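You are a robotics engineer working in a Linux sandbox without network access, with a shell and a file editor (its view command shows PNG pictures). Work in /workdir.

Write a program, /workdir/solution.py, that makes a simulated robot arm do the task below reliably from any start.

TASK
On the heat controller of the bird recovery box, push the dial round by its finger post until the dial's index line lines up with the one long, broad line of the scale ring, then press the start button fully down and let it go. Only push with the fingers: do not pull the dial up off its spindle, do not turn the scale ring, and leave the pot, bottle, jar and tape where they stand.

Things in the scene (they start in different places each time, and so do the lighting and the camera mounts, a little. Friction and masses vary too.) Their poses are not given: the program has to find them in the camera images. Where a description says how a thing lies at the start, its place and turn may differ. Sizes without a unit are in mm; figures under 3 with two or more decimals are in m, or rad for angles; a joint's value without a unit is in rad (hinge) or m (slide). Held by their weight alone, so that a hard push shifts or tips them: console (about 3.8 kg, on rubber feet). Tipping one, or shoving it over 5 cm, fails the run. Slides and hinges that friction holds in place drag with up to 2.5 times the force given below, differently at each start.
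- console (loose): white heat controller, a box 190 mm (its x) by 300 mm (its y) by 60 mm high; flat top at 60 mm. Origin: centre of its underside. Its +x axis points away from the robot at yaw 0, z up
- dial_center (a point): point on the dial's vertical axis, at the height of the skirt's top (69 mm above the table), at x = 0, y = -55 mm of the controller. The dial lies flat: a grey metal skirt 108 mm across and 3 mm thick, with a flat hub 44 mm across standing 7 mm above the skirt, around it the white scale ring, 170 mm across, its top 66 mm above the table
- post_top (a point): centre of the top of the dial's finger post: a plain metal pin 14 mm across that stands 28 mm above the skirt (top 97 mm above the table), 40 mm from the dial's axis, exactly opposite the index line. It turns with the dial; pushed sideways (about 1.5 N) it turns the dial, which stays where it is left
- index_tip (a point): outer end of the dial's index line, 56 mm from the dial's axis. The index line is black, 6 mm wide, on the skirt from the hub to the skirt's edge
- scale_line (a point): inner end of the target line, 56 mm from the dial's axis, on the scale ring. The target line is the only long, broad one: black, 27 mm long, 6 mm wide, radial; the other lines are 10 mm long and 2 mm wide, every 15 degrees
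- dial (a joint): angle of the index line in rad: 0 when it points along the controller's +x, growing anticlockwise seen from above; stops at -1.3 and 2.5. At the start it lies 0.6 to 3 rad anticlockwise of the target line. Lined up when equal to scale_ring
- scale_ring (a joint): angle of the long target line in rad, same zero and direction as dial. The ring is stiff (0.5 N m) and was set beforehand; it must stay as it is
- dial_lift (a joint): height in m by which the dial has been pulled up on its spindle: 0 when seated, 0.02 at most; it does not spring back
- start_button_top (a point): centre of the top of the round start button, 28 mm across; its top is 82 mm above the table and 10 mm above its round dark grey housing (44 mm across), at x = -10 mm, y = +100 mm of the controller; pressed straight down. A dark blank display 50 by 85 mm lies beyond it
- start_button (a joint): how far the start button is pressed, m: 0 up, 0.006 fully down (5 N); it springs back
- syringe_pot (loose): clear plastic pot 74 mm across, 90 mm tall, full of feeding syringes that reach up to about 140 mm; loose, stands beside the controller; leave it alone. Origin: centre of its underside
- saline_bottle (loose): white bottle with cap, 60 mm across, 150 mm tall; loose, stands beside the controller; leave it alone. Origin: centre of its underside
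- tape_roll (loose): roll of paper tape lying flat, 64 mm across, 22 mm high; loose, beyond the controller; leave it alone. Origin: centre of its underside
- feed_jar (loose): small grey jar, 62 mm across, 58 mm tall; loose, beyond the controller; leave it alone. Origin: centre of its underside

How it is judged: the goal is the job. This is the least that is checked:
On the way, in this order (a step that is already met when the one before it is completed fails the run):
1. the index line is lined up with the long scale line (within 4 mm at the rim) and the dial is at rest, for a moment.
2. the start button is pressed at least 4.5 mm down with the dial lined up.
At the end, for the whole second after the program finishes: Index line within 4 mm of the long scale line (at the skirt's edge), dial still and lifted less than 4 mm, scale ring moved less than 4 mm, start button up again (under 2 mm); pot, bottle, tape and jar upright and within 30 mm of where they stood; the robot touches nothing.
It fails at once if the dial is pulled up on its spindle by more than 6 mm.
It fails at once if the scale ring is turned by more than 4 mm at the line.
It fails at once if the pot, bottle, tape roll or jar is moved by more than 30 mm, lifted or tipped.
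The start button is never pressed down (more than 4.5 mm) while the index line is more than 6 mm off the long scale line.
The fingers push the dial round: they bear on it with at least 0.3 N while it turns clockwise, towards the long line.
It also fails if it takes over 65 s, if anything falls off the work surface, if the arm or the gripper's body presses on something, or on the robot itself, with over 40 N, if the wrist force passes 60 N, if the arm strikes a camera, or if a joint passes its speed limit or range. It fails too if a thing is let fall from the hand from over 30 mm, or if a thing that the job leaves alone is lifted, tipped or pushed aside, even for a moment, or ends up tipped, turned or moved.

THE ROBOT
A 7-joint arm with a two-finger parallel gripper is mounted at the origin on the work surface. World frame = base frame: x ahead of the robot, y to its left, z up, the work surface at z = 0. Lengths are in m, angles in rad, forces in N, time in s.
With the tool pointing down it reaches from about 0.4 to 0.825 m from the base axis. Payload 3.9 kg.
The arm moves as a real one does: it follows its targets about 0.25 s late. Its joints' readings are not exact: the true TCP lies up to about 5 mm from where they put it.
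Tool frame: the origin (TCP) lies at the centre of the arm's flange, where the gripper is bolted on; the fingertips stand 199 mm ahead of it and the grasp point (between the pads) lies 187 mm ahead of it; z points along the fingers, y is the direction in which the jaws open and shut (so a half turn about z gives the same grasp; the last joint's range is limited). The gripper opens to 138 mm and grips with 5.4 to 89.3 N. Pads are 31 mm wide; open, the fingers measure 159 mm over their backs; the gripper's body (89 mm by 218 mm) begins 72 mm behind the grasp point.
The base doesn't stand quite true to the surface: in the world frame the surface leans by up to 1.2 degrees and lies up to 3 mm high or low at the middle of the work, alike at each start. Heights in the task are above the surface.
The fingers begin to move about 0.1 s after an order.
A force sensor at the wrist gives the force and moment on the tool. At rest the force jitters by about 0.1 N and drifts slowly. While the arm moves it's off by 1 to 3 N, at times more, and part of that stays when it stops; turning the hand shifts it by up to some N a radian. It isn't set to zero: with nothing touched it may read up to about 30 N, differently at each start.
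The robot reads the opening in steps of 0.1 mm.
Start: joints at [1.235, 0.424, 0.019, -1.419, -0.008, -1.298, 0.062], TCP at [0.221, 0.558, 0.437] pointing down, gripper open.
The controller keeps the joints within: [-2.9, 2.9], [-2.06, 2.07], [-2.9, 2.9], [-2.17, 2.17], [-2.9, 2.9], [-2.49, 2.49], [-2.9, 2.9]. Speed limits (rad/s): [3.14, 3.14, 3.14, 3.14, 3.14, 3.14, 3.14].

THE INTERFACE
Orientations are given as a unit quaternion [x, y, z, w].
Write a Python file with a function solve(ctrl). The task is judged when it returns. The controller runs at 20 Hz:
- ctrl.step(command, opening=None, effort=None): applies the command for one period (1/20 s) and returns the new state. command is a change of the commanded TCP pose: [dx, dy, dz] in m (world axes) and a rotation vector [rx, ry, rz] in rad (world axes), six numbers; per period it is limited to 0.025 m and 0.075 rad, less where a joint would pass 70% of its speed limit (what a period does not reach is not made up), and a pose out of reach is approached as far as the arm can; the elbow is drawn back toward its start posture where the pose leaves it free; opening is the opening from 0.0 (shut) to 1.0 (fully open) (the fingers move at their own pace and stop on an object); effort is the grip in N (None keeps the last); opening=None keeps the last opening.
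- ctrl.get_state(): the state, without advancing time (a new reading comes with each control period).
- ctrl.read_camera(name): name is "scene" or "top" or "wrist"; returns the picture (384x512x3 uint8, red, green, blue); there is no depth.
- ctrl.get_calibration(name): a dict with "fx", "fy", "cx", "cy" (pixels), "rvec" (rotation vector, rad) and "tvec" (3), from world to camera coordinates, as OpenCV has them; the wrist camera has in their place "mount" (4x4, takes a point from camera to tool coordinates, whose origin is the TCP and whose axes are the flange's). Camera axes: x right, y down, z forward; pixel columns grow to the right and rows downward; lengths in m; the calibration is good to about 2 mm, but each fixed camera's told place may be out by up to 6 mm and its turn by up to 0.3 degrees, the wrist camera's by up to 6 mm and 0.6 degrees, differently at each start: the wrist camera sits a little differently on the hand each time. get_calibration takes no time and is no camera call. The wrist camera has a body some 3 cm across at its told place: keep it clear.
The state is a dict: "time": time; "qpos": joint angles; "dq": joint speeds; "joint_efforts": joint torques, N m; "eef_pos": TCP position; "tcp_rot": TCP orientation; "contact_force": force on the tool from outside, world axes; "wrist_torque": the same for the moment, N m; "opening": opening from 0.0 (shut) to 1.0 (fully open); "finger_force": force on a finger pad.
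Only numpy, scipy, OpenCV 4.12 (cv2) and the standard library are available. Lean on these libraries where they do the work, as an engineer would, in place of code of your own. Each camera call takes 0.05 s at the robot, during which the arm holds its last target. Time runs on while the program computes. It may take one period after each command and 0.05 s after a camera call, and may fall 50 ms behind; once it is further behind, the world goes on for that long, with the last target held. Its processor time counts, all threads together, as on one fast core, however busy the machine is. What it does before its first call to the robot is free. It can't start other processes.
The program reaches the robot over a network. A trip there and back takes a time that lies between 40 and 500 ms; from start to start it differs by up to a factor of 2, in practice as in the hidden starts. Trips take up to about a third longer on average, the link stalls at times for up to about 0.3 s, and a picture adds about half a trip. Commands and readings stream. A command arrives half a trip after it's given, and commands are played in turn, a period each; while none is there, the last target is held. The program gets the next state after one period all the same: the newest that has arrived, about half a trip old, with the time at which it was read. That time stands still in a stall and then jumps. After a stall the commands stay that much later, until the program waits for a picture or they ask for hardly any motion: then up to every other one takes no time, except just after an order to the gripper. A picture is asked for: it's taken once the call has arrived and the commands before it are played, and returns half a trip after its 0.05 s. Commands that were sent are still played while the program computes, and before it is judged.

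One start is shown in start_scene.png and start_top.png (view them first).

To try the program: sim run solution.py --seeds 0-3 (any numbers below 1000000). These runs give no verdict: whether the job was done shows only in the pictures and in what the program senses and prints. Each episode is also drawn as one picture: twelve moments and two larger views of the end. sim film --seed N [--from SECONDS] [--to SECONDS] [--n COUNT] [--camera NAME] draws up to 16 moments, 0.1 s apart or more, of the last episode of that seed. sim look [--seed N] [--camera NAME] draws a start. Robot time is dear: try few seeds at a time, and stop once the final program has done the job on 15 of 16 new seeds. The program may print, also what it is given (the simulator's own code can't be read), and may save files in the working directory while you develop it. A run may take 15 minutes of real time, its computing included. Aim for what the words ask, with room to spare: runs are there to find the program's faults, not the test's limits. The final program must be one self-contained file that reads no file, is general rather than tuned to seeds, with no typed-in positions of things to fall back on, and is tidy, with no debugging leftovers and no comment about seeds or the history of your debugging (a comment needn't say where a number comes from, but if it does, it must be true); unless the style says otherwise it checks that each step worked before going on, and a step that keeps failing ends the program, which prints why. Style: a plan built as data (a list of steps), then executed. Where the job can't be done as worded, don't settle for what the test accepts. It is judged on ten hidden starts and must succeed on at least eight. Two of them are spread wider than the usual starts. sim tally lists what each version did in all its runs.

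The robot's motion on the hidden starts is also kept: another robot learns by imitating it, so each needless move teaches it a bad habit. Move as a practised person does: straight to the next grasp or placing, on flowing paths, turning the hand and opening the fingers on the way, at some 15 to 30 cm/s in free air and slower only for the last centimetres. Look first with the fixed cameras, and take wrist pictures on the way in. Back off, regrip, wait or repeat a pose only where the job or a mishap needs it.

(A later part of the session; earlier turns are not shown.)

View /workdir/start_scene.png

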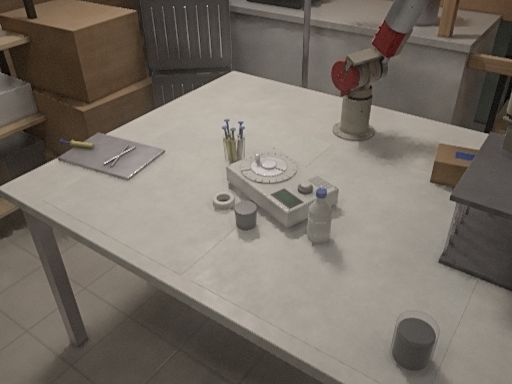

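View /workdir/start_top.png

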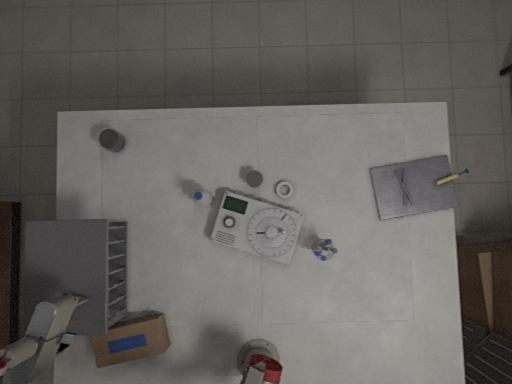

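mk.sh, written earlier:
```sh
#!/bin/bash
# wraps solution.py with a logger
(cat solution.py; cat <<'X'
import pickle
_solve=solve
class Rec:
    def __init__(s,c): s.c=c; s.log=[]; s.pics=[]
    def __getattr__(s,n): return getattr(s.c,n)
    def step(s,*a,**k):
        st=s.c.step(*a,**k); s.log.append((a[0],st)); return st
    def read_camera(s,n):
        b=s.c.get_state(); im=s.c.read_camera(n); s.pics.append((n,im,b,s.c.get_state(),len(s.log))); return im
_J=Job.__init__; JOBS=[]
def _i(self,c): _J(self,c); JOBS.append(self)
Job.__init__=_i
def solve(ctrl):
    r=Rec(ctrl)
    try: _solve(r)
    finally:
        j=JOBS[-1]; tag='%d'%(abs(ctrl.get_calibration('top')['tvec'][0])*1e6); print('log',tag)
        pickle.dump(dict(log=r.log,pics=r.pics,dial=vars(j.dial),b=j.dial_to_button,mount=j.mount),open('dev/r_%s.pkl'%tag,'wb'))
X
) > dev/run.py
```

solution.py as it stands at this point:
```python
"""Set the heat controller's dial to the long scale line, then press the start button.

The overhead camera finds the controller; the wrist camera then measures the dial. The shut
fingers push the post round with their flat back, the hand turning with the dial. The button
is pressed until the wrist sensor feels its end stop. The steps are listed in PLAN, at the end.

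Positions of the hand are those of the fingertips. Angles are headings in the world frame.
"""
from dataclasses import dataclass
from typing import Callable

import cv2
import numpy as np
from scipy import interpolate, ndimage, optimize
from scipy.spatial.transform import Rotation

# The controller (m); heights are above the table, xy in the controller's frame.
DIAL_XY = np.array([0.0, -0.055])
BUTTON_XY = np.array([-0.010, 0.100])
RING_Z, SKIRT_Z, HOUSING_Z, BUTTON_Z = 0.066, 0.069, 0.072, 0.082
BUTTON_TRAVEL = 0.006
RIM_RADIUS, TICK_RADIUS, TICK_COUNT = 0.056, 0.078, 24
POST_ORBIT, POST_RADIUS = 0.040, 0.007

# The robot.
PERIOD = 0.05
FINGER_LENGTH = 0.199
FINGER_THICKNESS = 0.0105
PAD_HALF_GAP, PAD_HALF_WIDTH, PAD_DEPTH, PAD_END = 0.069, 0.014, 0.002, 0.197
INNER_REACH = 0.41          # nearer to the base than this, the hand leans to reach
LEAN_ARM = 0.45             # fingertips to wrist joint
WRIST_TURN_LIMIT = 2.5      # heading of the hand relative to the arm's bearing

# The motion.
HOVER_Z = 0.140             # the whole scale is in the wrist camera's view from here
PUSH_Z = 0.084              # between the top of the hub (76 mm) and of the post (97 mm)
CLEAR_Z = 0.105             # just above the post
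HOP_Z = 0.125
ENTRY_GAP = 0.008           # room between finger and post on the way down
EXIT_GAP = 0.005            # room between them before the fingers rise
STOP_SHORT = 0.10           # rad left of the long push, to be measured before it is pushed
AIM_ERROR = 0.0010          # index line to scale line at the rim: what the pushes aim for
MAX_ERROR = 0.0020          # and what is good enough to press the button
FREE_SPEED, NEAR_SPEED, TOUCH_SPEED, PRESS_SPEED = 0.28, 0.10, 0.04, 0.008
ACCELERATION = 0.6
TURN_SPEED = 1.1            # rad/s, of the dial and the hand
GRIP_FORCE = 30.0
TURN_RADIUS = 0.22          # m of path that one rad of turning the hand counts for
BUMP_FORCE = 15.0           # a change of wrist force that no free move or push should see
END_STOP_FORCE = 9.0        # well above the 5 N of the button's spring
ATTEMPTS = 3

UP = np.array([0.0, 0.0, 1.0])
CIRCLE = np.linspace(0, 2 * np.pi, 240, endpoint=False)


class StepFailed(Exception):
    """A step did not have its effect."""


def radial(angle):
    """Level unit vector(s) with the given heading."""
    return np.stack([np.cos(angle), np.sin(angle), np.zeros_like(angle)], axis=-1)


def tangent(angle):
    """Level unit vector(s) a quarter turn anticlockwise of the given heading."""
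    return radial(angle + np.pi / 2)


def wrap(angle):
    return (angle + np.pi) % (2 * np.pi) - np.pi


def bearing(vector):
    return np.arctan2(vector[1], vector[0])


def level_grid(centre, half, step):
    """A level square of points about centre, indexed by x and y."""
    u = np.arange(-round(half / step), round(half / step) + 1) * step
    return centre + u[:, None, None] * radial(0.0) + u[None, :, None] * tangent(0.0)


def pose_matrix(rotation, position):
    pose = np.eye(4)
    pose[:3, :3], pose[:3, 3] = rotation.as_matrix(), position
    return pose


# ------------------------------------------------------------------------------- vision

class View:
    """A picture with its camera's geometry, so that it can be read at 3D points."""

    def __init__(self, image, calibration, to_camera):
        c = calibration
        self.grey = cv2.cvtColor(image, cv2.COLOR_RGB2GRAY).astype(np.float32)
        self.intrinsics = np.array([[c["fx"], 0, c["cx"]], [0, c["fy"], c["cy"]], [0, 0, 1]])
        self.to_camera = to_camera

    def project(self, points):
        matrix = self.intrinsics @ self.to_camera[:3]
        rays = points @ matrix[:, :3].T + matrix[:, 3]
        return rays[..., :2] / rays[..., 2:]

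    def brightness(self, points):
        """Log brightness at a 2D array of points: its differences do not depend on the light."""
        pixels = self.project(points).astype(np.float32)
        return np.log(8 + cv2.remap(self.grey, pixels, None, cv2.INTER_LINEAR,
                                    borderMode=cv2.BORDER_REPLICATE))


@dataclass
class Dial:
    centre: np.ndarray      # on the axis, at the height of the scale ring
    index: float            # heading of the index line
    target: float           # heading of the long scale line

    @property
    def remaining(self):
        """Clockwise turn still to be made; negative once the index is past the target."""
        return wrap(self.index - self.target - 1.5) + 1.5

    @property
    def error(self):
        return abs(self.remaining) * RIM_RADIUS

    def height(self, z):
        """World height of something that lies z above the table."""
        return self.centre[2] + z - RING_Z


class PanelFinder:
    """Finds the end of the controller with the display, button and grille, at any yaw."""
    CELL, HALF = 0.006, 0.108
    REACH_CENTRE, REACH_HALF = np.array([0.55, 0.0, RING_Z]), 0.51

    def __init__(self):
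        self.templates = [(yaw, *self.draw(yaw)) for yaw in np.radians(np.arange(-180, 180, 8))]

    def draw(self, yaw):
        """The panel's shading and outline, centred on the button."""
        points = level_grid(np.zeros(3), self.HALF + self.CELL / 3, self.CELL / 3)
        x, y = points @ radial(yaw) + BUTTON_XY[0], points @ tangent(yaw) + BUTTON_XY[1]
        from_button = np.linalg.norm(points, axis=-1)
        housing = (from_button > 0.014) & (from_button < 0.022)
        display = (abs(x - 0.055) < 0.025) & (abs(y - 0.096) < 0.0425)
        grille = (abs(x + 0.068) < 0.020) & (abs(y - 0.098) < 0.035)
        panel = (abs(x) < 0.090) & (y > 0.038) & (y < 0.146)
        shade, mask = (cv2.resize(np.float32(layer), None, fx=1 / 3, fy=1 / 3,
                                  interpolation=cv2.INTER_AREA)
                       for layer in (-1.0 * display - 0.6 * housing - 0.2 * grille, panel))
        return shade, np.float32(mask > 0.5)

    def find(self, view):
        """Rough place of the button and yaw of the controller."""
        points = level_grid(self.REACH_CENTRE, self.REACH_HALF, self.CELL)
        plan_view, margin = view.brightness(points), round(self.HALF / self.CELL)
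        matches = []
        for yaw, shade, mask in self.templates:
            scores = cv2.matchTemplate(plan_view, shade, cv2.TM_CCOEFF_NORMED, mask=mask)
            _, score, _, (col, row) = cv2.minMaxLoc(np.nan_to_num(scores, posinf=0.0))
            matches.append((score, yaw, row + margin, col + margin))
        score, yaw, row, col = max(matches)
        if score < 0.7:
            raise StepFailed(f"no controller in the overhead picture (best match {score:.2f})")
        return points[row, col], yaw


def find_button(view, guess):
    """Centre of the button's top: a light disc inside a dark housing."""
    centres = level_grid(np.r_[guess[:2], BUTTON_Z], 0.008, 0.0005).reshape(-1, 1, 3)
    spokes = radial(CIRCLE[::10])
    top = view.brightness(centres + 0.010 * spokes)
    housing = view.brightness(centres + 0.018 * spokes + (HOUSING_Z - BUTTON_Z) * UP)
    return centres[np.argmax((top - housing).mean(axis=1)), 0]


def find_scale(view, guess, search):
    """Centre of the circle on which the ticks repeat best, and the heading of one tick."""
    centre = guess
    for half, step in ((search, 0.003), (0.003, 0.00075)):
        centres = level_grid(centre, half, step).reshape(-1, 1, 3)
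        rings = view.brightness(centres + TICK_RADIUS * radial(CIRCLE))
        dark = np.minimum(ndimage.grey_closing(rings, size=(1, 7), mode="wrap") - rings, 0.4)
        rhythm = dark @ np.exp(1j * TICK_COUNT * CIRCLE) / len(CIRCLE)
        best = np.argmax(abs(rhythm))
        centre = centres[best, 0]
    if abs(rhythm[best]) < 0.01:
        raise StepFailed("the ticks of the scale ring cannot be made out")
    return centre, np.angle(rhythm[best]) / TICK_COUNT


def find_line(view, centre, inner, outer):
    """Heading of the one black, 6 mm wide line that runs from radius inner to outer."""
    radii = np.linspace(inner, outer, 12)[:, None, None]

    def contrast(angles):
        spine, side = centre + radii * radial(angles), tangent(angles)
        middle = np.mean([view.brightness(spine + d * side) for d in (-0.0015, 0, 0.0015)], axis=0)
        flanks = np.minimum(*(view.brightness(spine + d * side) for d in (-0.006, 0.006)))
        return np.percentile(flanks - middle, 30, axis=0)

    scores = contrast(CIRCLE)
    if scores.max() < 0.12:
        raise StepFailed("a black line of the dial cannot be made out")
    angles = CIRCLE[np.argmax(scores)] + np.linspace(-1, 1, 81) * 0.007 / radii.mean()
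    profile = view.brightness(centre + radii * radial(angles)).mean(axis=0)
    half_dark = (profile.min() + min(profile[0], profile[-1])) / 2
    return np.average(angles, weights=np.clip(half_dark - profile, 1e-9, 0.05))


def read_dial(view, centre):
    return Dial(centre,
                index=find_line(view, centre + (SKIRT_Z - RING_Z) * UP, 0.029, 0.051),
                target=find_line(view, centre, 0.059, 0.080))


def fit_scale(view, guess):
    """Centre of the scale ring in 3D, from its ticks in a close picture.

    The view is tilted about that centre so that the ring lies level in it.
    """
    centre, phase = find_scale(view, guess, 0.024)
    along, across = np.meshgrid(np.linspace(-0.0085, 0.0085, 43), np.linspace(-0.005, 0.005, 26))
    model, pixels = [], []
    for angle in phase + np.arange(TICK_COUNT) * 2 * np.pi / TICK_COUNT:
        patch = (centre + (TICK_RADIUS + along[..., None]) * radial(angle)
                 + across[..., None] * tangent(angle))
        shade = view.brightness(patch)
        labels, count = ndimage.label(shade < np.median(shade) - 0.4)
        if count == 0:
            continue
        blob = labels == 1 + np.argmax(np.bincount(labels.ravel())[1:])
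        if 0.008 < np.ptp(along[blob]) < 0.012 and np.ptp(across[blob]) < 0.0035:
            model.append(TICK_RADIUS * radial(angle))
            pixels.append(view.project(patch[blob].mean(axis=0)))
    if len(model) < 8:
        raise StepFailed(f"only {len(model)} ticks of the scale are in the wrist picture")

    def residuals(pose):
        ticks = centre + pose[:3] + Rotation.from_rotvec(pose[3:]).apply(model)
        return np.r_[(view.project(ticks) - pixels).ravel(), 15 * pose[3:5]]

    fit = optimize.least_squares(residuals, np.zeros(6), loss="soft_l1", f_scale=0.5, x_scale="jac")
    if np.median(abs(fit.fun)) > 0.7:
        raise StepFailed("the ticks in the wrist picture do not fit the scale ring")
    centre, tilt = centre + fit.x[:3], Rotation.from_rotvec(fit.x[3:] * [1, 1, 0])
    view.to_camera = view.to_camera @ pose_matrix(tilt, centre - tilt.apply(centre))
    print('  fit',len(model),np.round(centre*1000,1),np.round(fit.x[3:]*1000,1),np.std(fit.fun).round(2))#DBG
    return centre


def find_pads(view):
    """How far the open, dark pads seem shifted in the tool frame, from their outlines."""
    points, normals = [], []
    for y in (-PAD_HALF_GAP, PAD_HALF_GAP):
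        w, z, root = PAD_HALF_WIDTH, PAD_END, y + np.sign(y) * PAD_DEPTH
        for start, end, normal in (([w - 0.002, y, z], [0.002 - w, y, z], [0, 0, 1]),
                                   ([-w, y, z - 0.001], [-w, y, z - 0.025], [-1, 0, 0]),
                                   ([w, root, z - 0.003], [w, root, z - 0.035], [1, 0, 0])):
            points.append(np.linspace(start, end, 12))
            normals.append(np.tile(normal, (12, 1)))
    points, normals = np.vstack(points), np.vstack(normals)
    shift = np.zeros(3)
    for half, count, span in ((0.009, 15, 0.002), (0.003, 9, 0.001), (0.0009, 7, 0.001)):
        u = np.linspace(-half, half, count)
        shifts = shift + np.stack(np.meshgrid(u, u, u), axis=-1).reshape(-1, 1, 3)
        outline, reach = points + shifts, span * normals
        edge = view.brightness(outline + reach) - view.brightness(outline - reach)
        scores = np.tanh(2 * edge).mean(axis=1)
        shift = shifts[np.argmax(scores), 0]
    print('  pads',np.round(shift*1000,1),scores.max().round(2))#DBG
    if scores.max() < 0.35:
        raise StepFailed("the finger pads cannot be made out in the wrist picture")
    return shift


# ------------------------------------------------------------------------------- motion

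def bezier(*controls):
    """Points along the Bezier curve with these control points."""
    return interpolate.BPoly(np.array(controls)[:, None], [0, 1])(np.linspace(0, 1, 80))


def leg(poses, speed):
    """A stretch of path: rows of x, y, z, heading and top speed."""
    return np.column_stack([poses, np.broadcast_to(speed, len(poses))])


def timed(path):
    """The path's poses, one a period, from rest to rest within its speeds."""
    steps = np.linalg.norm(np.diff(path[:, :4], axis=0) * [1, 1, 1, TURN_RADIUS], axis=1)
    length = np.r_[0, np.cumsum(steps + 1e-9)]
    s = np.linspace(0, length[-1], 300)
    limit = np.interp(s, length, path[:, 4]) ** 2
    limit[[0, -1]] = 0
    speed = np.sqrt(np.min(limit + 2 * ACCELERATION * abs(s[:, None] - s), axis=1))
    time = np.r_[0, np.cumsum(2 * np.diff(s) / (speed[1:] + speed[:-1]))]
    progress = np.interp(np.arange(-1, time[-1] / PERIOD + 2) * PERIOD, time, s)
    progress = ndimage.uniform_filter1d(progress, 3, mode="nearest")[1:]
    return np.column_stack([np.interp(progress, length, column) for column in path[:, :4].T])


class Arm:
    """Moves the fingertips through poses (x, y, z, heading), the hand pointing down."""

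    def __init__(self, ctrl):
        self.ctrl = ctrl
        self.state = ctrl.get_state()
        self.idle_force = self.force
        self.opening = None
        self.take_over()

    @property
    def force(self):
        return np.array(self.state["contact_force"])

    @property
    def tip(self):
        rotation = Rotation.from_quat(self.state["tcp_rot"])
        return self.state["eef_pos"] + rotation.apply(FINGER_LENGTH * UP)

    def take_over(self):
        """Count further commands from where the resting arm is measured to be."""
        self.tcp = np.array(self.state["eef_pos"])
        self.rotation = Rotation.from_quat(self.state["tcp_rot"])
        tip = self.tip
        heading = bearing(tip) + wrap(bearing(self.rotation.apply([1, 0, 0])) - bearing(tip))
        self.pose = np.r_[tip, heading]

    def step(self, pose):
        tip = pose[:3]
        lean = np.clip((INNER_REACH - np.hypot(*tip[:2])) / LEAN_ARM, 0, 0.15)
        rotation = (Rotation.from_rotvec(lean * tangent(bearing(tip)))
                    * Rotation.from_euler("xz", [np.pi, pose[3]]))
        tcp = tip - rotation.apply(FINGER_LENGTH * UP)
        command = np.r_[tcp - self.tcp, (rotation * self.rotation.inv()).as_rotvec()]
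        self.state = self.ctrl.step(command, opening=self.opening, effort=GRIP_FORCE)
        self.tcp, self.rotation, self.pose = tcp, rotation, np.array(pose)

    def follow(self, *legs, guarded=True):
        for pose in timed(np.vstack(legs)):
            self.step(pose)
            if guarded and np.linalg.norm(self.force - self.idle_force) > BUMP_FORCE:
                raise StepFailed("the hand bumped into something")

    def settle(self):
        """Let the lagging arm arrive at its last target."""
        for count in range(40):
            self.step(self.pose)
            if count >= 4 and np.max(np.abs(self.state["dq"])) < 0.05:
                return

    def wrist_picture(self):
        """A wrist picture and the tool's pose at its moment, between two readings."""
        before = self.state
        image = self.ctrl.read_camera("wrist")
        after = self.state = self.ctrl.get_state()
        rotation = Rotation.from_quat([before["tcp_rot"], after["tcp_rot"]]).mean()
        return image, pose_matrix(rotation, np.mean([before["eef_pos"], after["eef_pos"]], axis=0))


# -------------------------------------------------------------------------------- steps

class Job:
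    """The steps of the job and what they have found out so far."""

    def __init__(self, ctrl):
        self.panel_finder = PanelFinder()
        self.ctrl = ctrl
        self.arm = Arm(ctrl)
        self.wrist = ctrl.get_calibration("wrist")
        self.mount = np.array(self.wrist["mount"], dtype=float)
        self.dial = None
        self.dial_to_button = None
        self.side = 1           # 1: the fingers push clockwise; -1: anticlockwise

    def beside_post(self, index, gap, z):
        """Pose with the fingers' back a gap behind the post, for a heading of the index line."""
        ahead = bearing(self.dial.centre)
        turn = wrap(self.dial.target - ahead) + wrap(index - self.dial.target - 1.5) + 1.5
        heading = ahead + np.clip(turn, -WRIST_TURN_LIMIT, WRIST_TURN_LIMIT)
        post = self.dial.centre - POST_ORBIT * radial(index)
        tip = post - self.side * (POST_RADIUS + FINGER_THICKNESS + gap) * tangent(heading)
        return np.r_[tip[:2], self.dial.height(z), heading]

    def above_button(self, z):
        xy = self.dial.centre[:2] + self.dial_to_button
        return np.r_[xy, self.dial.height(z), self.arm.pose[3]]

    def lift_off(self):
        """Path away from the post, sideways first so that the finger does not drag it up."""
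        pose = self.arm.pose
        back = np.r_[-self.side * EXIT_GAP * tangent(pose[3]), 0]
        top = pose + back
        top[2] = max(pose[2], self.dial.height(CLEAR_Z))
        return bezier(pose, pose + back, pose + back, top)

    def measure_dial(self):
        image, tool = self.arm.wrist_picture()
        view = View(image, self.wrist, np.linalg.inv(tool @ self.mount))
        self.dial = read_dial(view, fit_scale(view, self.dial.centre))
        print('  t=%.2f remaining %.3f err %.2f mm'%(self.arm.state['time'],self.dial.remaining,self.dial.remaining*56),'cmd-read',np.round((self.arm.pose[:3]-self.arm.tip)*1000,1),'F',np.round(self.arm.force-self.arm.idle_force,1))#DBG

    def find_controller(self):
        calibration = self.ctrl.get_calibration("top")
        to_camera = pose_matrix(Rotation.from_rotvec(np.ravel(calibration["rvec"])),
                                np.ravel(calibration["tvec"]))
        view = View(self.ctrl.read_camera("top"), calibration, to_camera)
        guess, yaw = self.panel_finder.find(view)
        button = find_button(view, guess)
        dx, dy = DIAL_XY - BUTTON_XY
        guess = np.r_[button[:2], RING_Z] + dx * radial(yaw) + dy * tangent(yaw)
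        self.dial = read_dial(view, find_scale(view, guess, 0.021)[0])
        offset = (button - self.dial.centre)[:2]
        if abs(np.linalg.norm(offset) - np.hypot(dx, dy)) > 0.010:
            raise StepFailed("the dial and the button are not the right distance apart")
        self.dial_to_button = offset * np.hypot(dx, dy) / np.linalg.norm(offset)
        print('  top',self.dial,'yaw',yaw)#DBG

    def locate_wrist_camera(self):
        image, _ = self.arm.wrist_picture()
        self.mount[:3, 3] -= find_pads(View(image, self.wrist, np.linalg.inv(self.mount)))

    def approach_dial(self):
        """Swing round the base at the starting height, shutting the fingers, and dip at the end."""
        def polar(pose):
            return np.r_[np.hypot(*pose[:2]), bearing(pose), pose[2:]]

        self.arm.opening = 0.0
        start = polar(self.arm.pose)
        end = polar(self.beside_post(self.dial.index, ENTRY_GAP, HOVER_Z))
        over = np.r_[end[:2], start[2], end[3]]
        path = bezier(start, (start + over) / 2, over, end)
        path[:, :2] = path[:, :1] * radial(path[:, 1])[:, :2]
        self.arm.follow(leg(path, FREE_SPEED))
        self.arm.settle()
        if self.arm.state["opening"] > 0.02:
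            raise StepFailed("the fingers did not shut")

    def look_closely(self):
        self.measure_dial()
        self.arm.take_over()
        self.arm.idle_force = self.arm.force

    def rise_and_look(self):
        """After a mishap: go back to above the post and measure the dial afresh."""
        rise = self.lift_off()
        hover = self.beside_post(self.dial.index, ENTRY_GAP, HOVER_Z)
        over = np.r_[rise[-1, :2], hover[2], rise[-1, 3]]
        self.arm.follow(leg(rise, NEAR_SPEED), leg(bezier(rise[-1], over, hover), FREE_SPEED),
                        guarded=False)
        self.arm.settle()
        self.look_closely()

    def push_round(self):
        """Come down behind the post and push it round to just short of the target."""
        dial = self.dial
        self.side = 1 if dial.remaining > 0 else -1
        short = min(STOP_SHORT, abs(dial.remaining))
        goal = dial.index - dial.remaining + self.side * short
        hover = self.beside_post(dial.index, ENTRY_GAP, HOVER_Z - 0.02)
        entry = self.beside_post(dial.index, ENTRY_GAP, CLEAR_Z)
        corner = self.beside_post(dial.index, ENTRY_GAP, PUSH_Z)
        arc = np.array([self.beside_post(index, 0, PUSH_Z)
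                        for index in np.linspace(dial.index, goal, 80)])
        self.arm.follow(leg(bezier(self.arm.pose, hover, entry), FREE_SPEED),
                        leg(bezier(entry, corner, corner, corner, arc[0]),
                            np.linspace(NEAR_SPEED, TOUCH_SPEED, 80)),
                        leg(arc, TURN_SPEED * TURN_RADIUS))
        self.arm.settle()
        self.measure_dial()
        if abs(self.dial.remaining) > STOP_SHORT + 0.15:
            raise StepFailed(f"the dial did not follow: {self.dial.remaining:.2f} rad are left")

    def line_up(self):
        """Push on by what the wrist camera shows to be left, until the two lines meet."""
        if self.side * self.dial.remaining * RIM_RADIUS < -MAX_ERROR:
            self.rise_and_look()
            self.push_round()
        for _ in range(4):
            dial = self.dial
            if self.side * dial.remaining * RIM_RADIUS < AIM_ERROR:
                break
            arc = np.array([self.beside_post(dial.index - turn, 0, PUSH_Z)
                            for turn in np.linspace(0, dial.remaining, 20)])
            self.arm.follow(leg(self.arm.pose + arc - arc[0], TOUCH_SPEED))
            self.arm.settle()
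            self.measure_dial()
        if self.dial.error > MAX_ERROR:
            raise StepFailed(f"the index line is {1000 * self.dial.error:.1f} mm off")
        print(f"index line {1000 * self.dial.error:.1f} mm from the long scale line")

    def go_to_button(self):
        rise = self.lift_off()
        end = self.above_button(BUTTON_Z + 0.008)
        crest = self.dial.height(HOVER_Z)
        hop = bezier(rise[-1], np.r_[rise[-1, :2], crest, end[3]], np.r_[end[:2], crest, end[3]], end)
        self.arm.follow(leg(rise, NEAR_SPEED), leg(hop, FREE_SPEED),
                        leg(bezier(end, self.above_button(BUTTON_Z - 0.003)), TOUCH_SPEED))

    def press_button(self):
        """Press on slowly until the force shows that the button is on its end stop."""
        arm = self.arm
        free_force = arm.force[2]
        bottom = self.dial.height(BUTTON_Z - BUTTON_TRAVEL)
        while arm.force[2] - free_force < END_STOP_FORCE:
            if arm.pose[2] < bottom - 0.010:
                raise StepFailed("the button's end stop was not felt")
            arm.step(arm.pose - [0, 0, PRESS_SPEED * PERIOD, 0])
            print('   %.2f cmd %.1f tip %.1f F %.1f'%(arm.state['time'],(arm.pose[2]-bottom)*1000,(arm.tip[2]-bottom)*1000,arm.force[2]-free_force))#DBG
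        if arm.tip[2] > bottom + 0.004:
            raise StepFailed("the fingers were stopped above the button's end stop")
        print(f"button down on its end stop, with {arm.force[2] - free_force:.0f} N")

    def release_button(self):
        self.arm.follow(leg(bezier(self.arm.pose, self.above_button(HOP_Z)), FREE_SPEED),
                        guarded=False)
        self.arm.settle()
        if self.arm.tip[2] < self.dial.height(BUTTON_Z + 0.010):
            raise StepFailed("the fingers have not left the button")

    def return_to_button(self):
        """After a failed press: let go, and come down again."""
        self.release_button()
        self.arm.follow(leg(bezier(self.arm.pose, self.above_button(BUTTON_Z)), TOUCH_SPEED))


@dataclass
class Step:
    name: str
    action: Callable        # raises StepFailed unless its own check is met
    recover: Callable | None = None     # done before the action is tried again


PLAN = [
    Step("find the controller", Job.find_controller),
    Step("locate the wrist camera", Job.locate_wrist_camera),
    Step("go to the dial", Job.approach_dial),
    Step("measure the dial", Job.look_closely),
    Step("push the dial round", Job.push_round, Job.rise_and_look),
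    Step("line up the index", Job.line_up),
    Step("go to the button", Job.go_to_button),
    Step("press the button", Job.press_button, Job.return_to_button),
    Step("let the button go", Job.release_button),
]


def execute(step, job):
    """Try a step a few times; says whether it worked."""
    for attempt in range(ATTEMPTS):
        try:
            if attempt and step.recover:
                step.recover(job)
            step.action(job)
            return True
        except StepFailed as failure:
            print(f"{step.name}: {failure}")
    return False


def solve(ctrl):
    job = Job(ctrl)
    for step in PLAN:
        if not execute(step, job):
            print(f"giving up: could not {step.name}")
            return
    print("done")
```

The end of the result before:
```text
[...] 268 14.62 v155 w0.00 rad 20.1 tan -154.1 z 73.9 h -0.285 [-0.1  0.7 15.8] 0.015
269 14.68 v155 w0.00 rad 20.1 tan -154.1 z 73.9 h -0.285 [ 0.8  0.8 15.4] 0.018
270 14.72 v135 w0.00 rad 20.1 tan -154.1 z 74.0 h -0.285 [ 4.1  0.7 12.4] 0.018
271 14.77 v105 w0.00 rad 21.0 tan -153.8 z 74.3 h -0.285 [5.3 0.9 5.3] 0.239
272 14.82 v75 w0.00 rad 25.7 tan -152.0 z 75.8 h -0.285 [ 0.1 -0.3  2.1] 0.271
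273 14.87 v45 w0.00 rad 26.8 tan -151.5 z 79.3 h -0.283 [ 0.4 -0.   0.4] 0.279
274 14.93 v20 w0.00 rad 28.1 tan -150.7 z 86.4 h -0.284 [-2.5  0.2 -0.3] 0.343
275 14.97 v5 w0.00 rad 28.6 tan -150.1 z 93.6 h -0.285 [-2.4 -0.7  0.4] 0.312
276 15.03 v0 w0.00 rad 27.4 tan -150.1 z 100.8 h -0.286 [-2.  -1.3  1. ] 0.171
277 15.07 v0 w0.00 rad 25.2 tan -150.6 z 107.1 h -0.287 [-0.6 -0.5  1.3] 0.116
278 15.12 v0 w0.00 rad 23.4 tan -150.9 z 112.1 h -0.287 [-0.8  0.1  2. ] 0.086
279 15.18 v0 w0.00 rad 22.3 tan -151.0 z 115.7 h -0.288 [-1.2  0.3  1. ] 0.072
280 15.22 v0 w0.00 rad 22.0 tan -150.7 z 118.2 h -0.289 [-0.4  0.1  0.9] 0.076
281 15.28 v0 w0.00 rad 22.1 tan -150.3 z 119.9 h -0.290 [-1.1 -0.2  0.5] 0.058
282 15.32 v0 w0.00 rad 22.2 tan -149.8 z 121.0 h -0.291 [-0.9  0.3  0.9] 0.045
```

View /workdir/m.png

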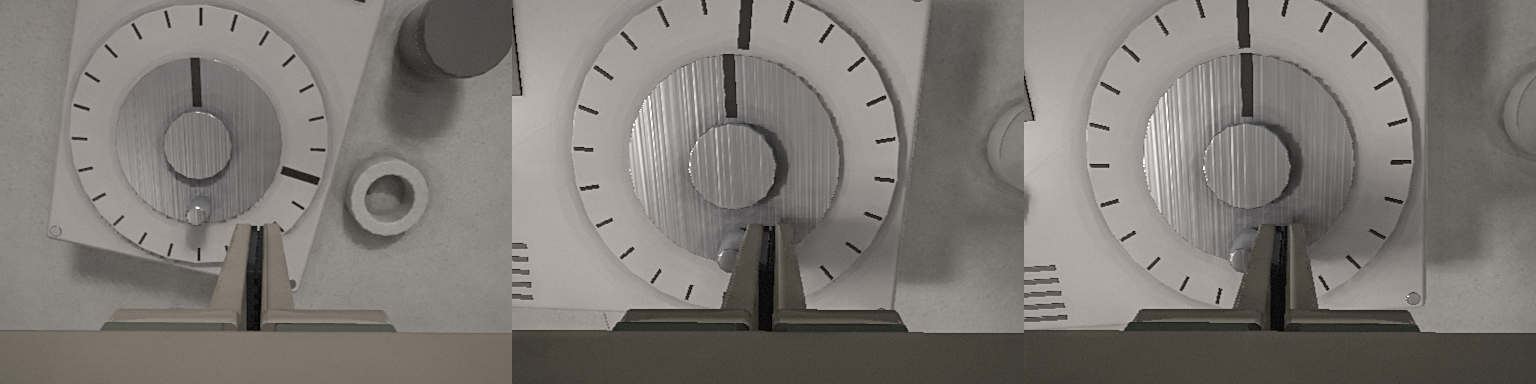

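```bash
cd /workdir; python3 - <<'E'
s=open('solution.py').read()
def rep(a,b,n=1):
    global s
    assert s.count(a)==n,(a,s.count(a)); s=s.replace(a,b)
def between(a,b,new):
    global s
    i=s.index(a); j=s.index(b,i); s=s[:i]+new+s[j:]
rep("WRIST_TURN_LIMIT = 2.5 ","WRIST_TURN_LIMIT = 2.65")
rep("PUSH_Z = 0.084","PUSH_Z = 0.086")
rep("EXIT_GAP = 0.005","EXIT_GAP = 0.006")
rep("0.28, 0.10, 0.04, 0.008","0.28, 0.10, 0.04, 0.010")
rep("BUMP_FORCE = 15.0","BUMP_FORCE = 18.0")
rep("AIM_ERROR = 0.0010 ","AIM_ERROR = 0.0013 ")
rep("MAX_ERROR = 0.0020 ","MAX_ERROR = 0.0022 ")
rep("    target: float           # heading of the long scale line\n","    target: float           # heading of the long scale line\n    normal: np.ndarray      # of the ring, and so of the table\n")
rep('''def read_dial(view, centre):
    return Dial(centre,
''','''def read_dial(view, centre, normal=UP):
    return Dial(centre=centre, normal=normal,
''')
rep('"""Centre of the scale ring in 3D, from','"""Centre and normal of the scale ring, from')
rep("    return centre\n","    return centre, tilt.apply(UP)\n")
rep("read_dial(view, fit_scale(","read_dial(view, *fit_scale(")
rep("        self.idle_force = self.force\n","")
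rep("        self.arm.idle_force = self.arm.force\n","")
rep(",'F',np.round(self.arm.force-self.arm.idle_force,1))",")")
between("    def follow(","    def wrist_picture",'''    def follow(self, *legs, guarded=True):
        force_before = self.force
        for pose in timed(np.vstack(legs)):
            self.step(pose)
            if guarded and np.linalg.norm(self.force - force_before) > BUMP_FORCE:
                raise StepFailed("the hand bumped into something")

    def settle(self):
        """Let the lagging arm arrive at its last target."""
        readings = []
        for count in range(40):
            self.step(self.pose)
            now, pose = self.state["time"], self.measured_pose
            earlier = [(time, old) for time, old in readings if time < now - 1.5 * PERIOD]
            if count >= 5 and earlier:
                time, old = earlier[-1]
                if np.linalg.norm((pose - old) * POSE_SCALE) < REST_SPEED * (now - time):
                    return
            readings.append((now, pose))

''')
between("    @property\n    def tip(self)","    def step(",'''    @property
    def measured_pose(self):
        rotation = Rotation.from_quat(self.state["tcp_rot"])
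        tip = self.state["eef_pos"] + rotation.apply(FINGER_LENGTH * UP)
        return np.r_[tip, bearing(tip) + wrap(bearing(rotation.apply([1, 0, 0])) - bearing(tip))]

    def take_over(self):
        """Count further commands from where the resting arm is measured to be."""
        self.tcp = np.array(self.state["eef_pos"])
        self.rotation = Rotation.from_quat(self.state["tcp_rot"])
        self.pose = self.measured_pose

''')
s=s.replace("arm.tip[2]","arm.measured_pose[2]").replace("self.arm.tip)","self.arm.measured_pose[:3])")
rep("[1, 1, 1, TURN_RADIUS]","POSE_SCALE")
rep("UP = np.array([0.0, 0.0, 1.0])\n","UP = np.array([0.0, 0.0, 1.0])\nPOSE_SCALE = np.array([1, 1, 1, TURN_RADIUS])\n")
rep("ACCELERATION = 0.6\n","REST_SPEED = 0.010          # slower than this, the hand counts as arrived\nACCELERATION = 0.6\n")
between("    def above_button","    def lift_off",'''    def above_button(self, z):
        xy = self.dial.centre[:2] + self.dial_to_button
        rise = -self.dial.normal[:2] @ self.dial_to_button
        return np.r_[xy, self.dial.height(z) + rise, self.arm.pose[3]]

''')
between("    def line_up","    def go_to_button",'''    def line_up(self):
        """Push on by what the wrist camera shows to be left, until the two lines meet."""
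        arm = self.arm
        forward = np.r_[self.side * tangent(arm.pose[3]), 0]
        # The arm rests a little behind its target, and makes that up once it moves again.
        lag = np.clip((arm.pose - arm.measured_pose) @ forward, 0, 0.002)
        for _ in range(4):
            left = self.side * self.dial.remaining
            if left * RIM_RADIUS < AIM_ERROR:
                break
            distance, lag = max(left * POST_ORBIT - lag, 0.0005), 0
            arm.follow(leg(bezier(arm.pose, arm.pose + distance * forward), CREEP_SPEED))
            arm.settle()
            self.measure_dial()
        if self.dial.error > MAX_ERROR:
            raise StepFailed(f"the index line is {1000 * self.dial.error:.1f} mm off")
        print(f"index line {1000 * self.dial.error:.1f} mm from the long scale line")

    def push_afresh(self):
        """After a miss: come down again, on whichever side of the post is now behind it."""
        self.rise_and_look()
        self.push_round()

''')
s=s.replace("PRESS_SPEED","CREEP_SPEED")
rep('Job.line_up),','Job.line_up, Job.push_afresh),')
rep("self.above_button(BUTTON_Z - 0.003)","self.above_button(BUTTON_Z - BUTTON_TRAVEL)")
rep("bottom = self.dial.height(BUTTON_Z - BUTTON_TRAVEL)","bottom = self.above_button(BUTTON_Z - BUTTON_TRAVEL)[2]")
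rep("self.above_button(HOP_Z)","self.above_button(HOVER_Z)")
rep("HOP_Z = 0.125\n","")
rep("            print('   %.2f cmd","        print('   %.2f cmd")
rep('''

@dataclass
class Step''','''
    def withdraw(self):
        """Take the fingers off the controller, if they are down at it."""
        if self.dial is not None and self.arm.pose[2] < self.dial.height(CLEAR_Z):
            self.arm.follow(leg(self.lift_off(), NEAR_SPEED), guarded=False)


@dataclass
class Step''')
rep('''could not {step.name}")
''','''could not {step.name}")
            job.withdraw()
''')
open('solution.py','w').write(s)
E
dev/mk.sh; sim run dev/run.py --seeds 9,15,18,21 2>&1 || true
```

```text
seed 9: ran (16.44 s, 0.25 s of it while the program computed)
  peaks (forces smoothed over 0.04 s; joint_speed as a share of its limit): {'wrist_N': 26.5, 'joint_speed': 0.33}
  printed:
      top Dial(centre=array([ 0.64784757, -0.11241216,  0.066     ]), index=np.float64(2.4818223359016987), target=np.float64(0.5691472855774519), normal=array([0., 0., 1.])) yaw 0.4886921905584123
      pads [-0.2  3.6 -1.7] 0.77
      fit 18 [ 642.5 -111.8   68.7] [-4.2 20.2  3.9] 0.12
      t=6.18 remaining 1.913 err 107.15 mm cmd-read [-5.1  2.3  0.1]
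      fit 13 [ 643.2 -111.1   68.6] [-4.1 11.8 -1.3] 0.14
      t=9.89 remaining 0.072 err 4.02 mm cmd-read [-0.6 -1.1 -0.6]
      fit 14 [ 643.2 -111.1   68.7] [-3.6  9.9  1.6] 0.08
      t=10.88 remaining 0.000 err 0.01 mm cmd-read [-0.6 -0.9 -0.7]
    index line 0.0 mm from the long scale line
       13.42 cmd -7.5 tip -1.2 F 9.2
    button down on its end stop, with 9 N
    done
    log 10424
seed 15: ran (15.54 s, 0.2 s of it while the program computed)
  peaks (forces smoothed over 0.04 s; joint_speed as a share of its limit): {'wrist_N': 19.76, 'joint_speed': 0.33}
  printed:
      top Dial(centre=array([ 0.6156338 , -0.00482256,  0.066     ]), index=np.float64(0.8337577463187251), target=np.float64(5.791984270666057), normal=array([0., 0., 1.])) yaw -0.3490658503988659
      pads [ 0.5 -4.7 -4.3] 0.82
      fit 20 [616.9  -5.   67.7] [-6.6 27.6 -2.9] 0.18
      t=4.74 remaining 1.347 err 75.42 mm cmd-read [-7.2  2.2  0. ]
      fit 17 [618.   -4.   66.8] [ 1.2 23.   0.7] 0.15
      t=8.32 remaining 0.155 err 8.68 mm cmd-read [ 1.2  0.4 -0.4]
      fit 18 [617.7  -3.6  67.4] [ 0.3 23.9  8.7] 0.13
      t=9.88 remaining -0.019 err -1.07 mm cmd-read [-0.7 -0.2 -0.8]
    index line 1.1 mm from the long scale line
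       12.52 cmd -8.5 tip -1.1 F 9.1
    button down on its end stop, with 9 N
    done
    log 3310
seed 18: ran (14.04 s, 0.2 s of it while the program computed)
  peaks (forces smoothed over 0.04 s; joint_speed as a share of its limit): {'wrist_N': 27.75, 'joint_speed': 0.33}
  printed:
      top Dial(centre=array([ 0.4338838 , -0.02507256,  0.066     ]), index=np.float64(1.2814676701683734), target=np.float64(0.07961837129075625), normal=array([0., 0., 1.])) yaw -0.3490658503988659
      pads [-3.3  1.7 -4.7] 0.92
      fit 20 [433.8 -25.7  71.3] [-4.6 16.7 -3. ] 0.13
      t=4.92 remaining 1.203 err 67.36 mm cmd-read [-7.1  1.8  0.2]
      fit 18 [433.6 -25.6  70.9] [-5.5 16.4 -0.2] 0.12
      t=7.75 remaining 0.101 err 5.68 mm cmd-read [-0.3  0.  -0.6]
      fit 18 [433.5 -25.6  70.8] [-5.2 16.2  5.9] 0.13
      t=8.78 remaining 0.021 err 1.20 mm cmd-read [ 0.4  0.9 -0.7]
    index line 1.2 mm from the long scale line
       11.28 cmd -6.5 tip -0.9 F 9.3
    button down on its end stop, with 9 N
    done
    log 2644
seed 21: ran (15.35 s, 0.25 s of it while the program computed)
  peaks (forces smoothed over 0.04 s; joint_speed as a share of its limit): {'wrist_N': 19.22, 'joint_speed': 0.33}
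  printed:
      top Dial(centre=array([0.56955516, 0.034308  , 0.066     ]), index=np.float64(1.8913997277279584), target=np.float64(6.090773467095913), normal=array([0., 0., 1.])) yaw -0.20943951023931956
      pads [ 1.9  1.6 -1.9] 0.85
      fit 20 [565.2  30.1  68.3] [-5.9 12.7 -3.9] 0.09
      t=4.96 remaining 2.102 err 117.69 mm cmd-read [-7.1  1.6 -0.5]
      fit 17 [565.5  32.2  68. ] [-11.7  15.   -1.5] 0.13
      t=9.01 remaining 0.120 err 6.70 mm cmd-read [ 0.4 -0.9 -0.1]
      fit 17 [565.3  32.1  68.3] [-12.4  14.6   0.4] 0.11
      t=10.12 remaining 0.005 err 0.25 mm cmd-read [ 1.1 -0.9 -0. ]
    index line 0.3 mm from the long scale line
       12.52 cmd -6.0 tip -0.0 F 10.6
    button down on its end stop, with 11 N
    done
    log 5447
seed 9 drawn, picture: /workdir/pics/film_9_9.png
seed 15 drawn, picture: /workdir/pics/film_9_15.png
seed 18 drawn, picture: /workdir/pics/film_9_18.png
seed 21 drawn, picture: /workdir/pics/film_9_21.png
4 run
```

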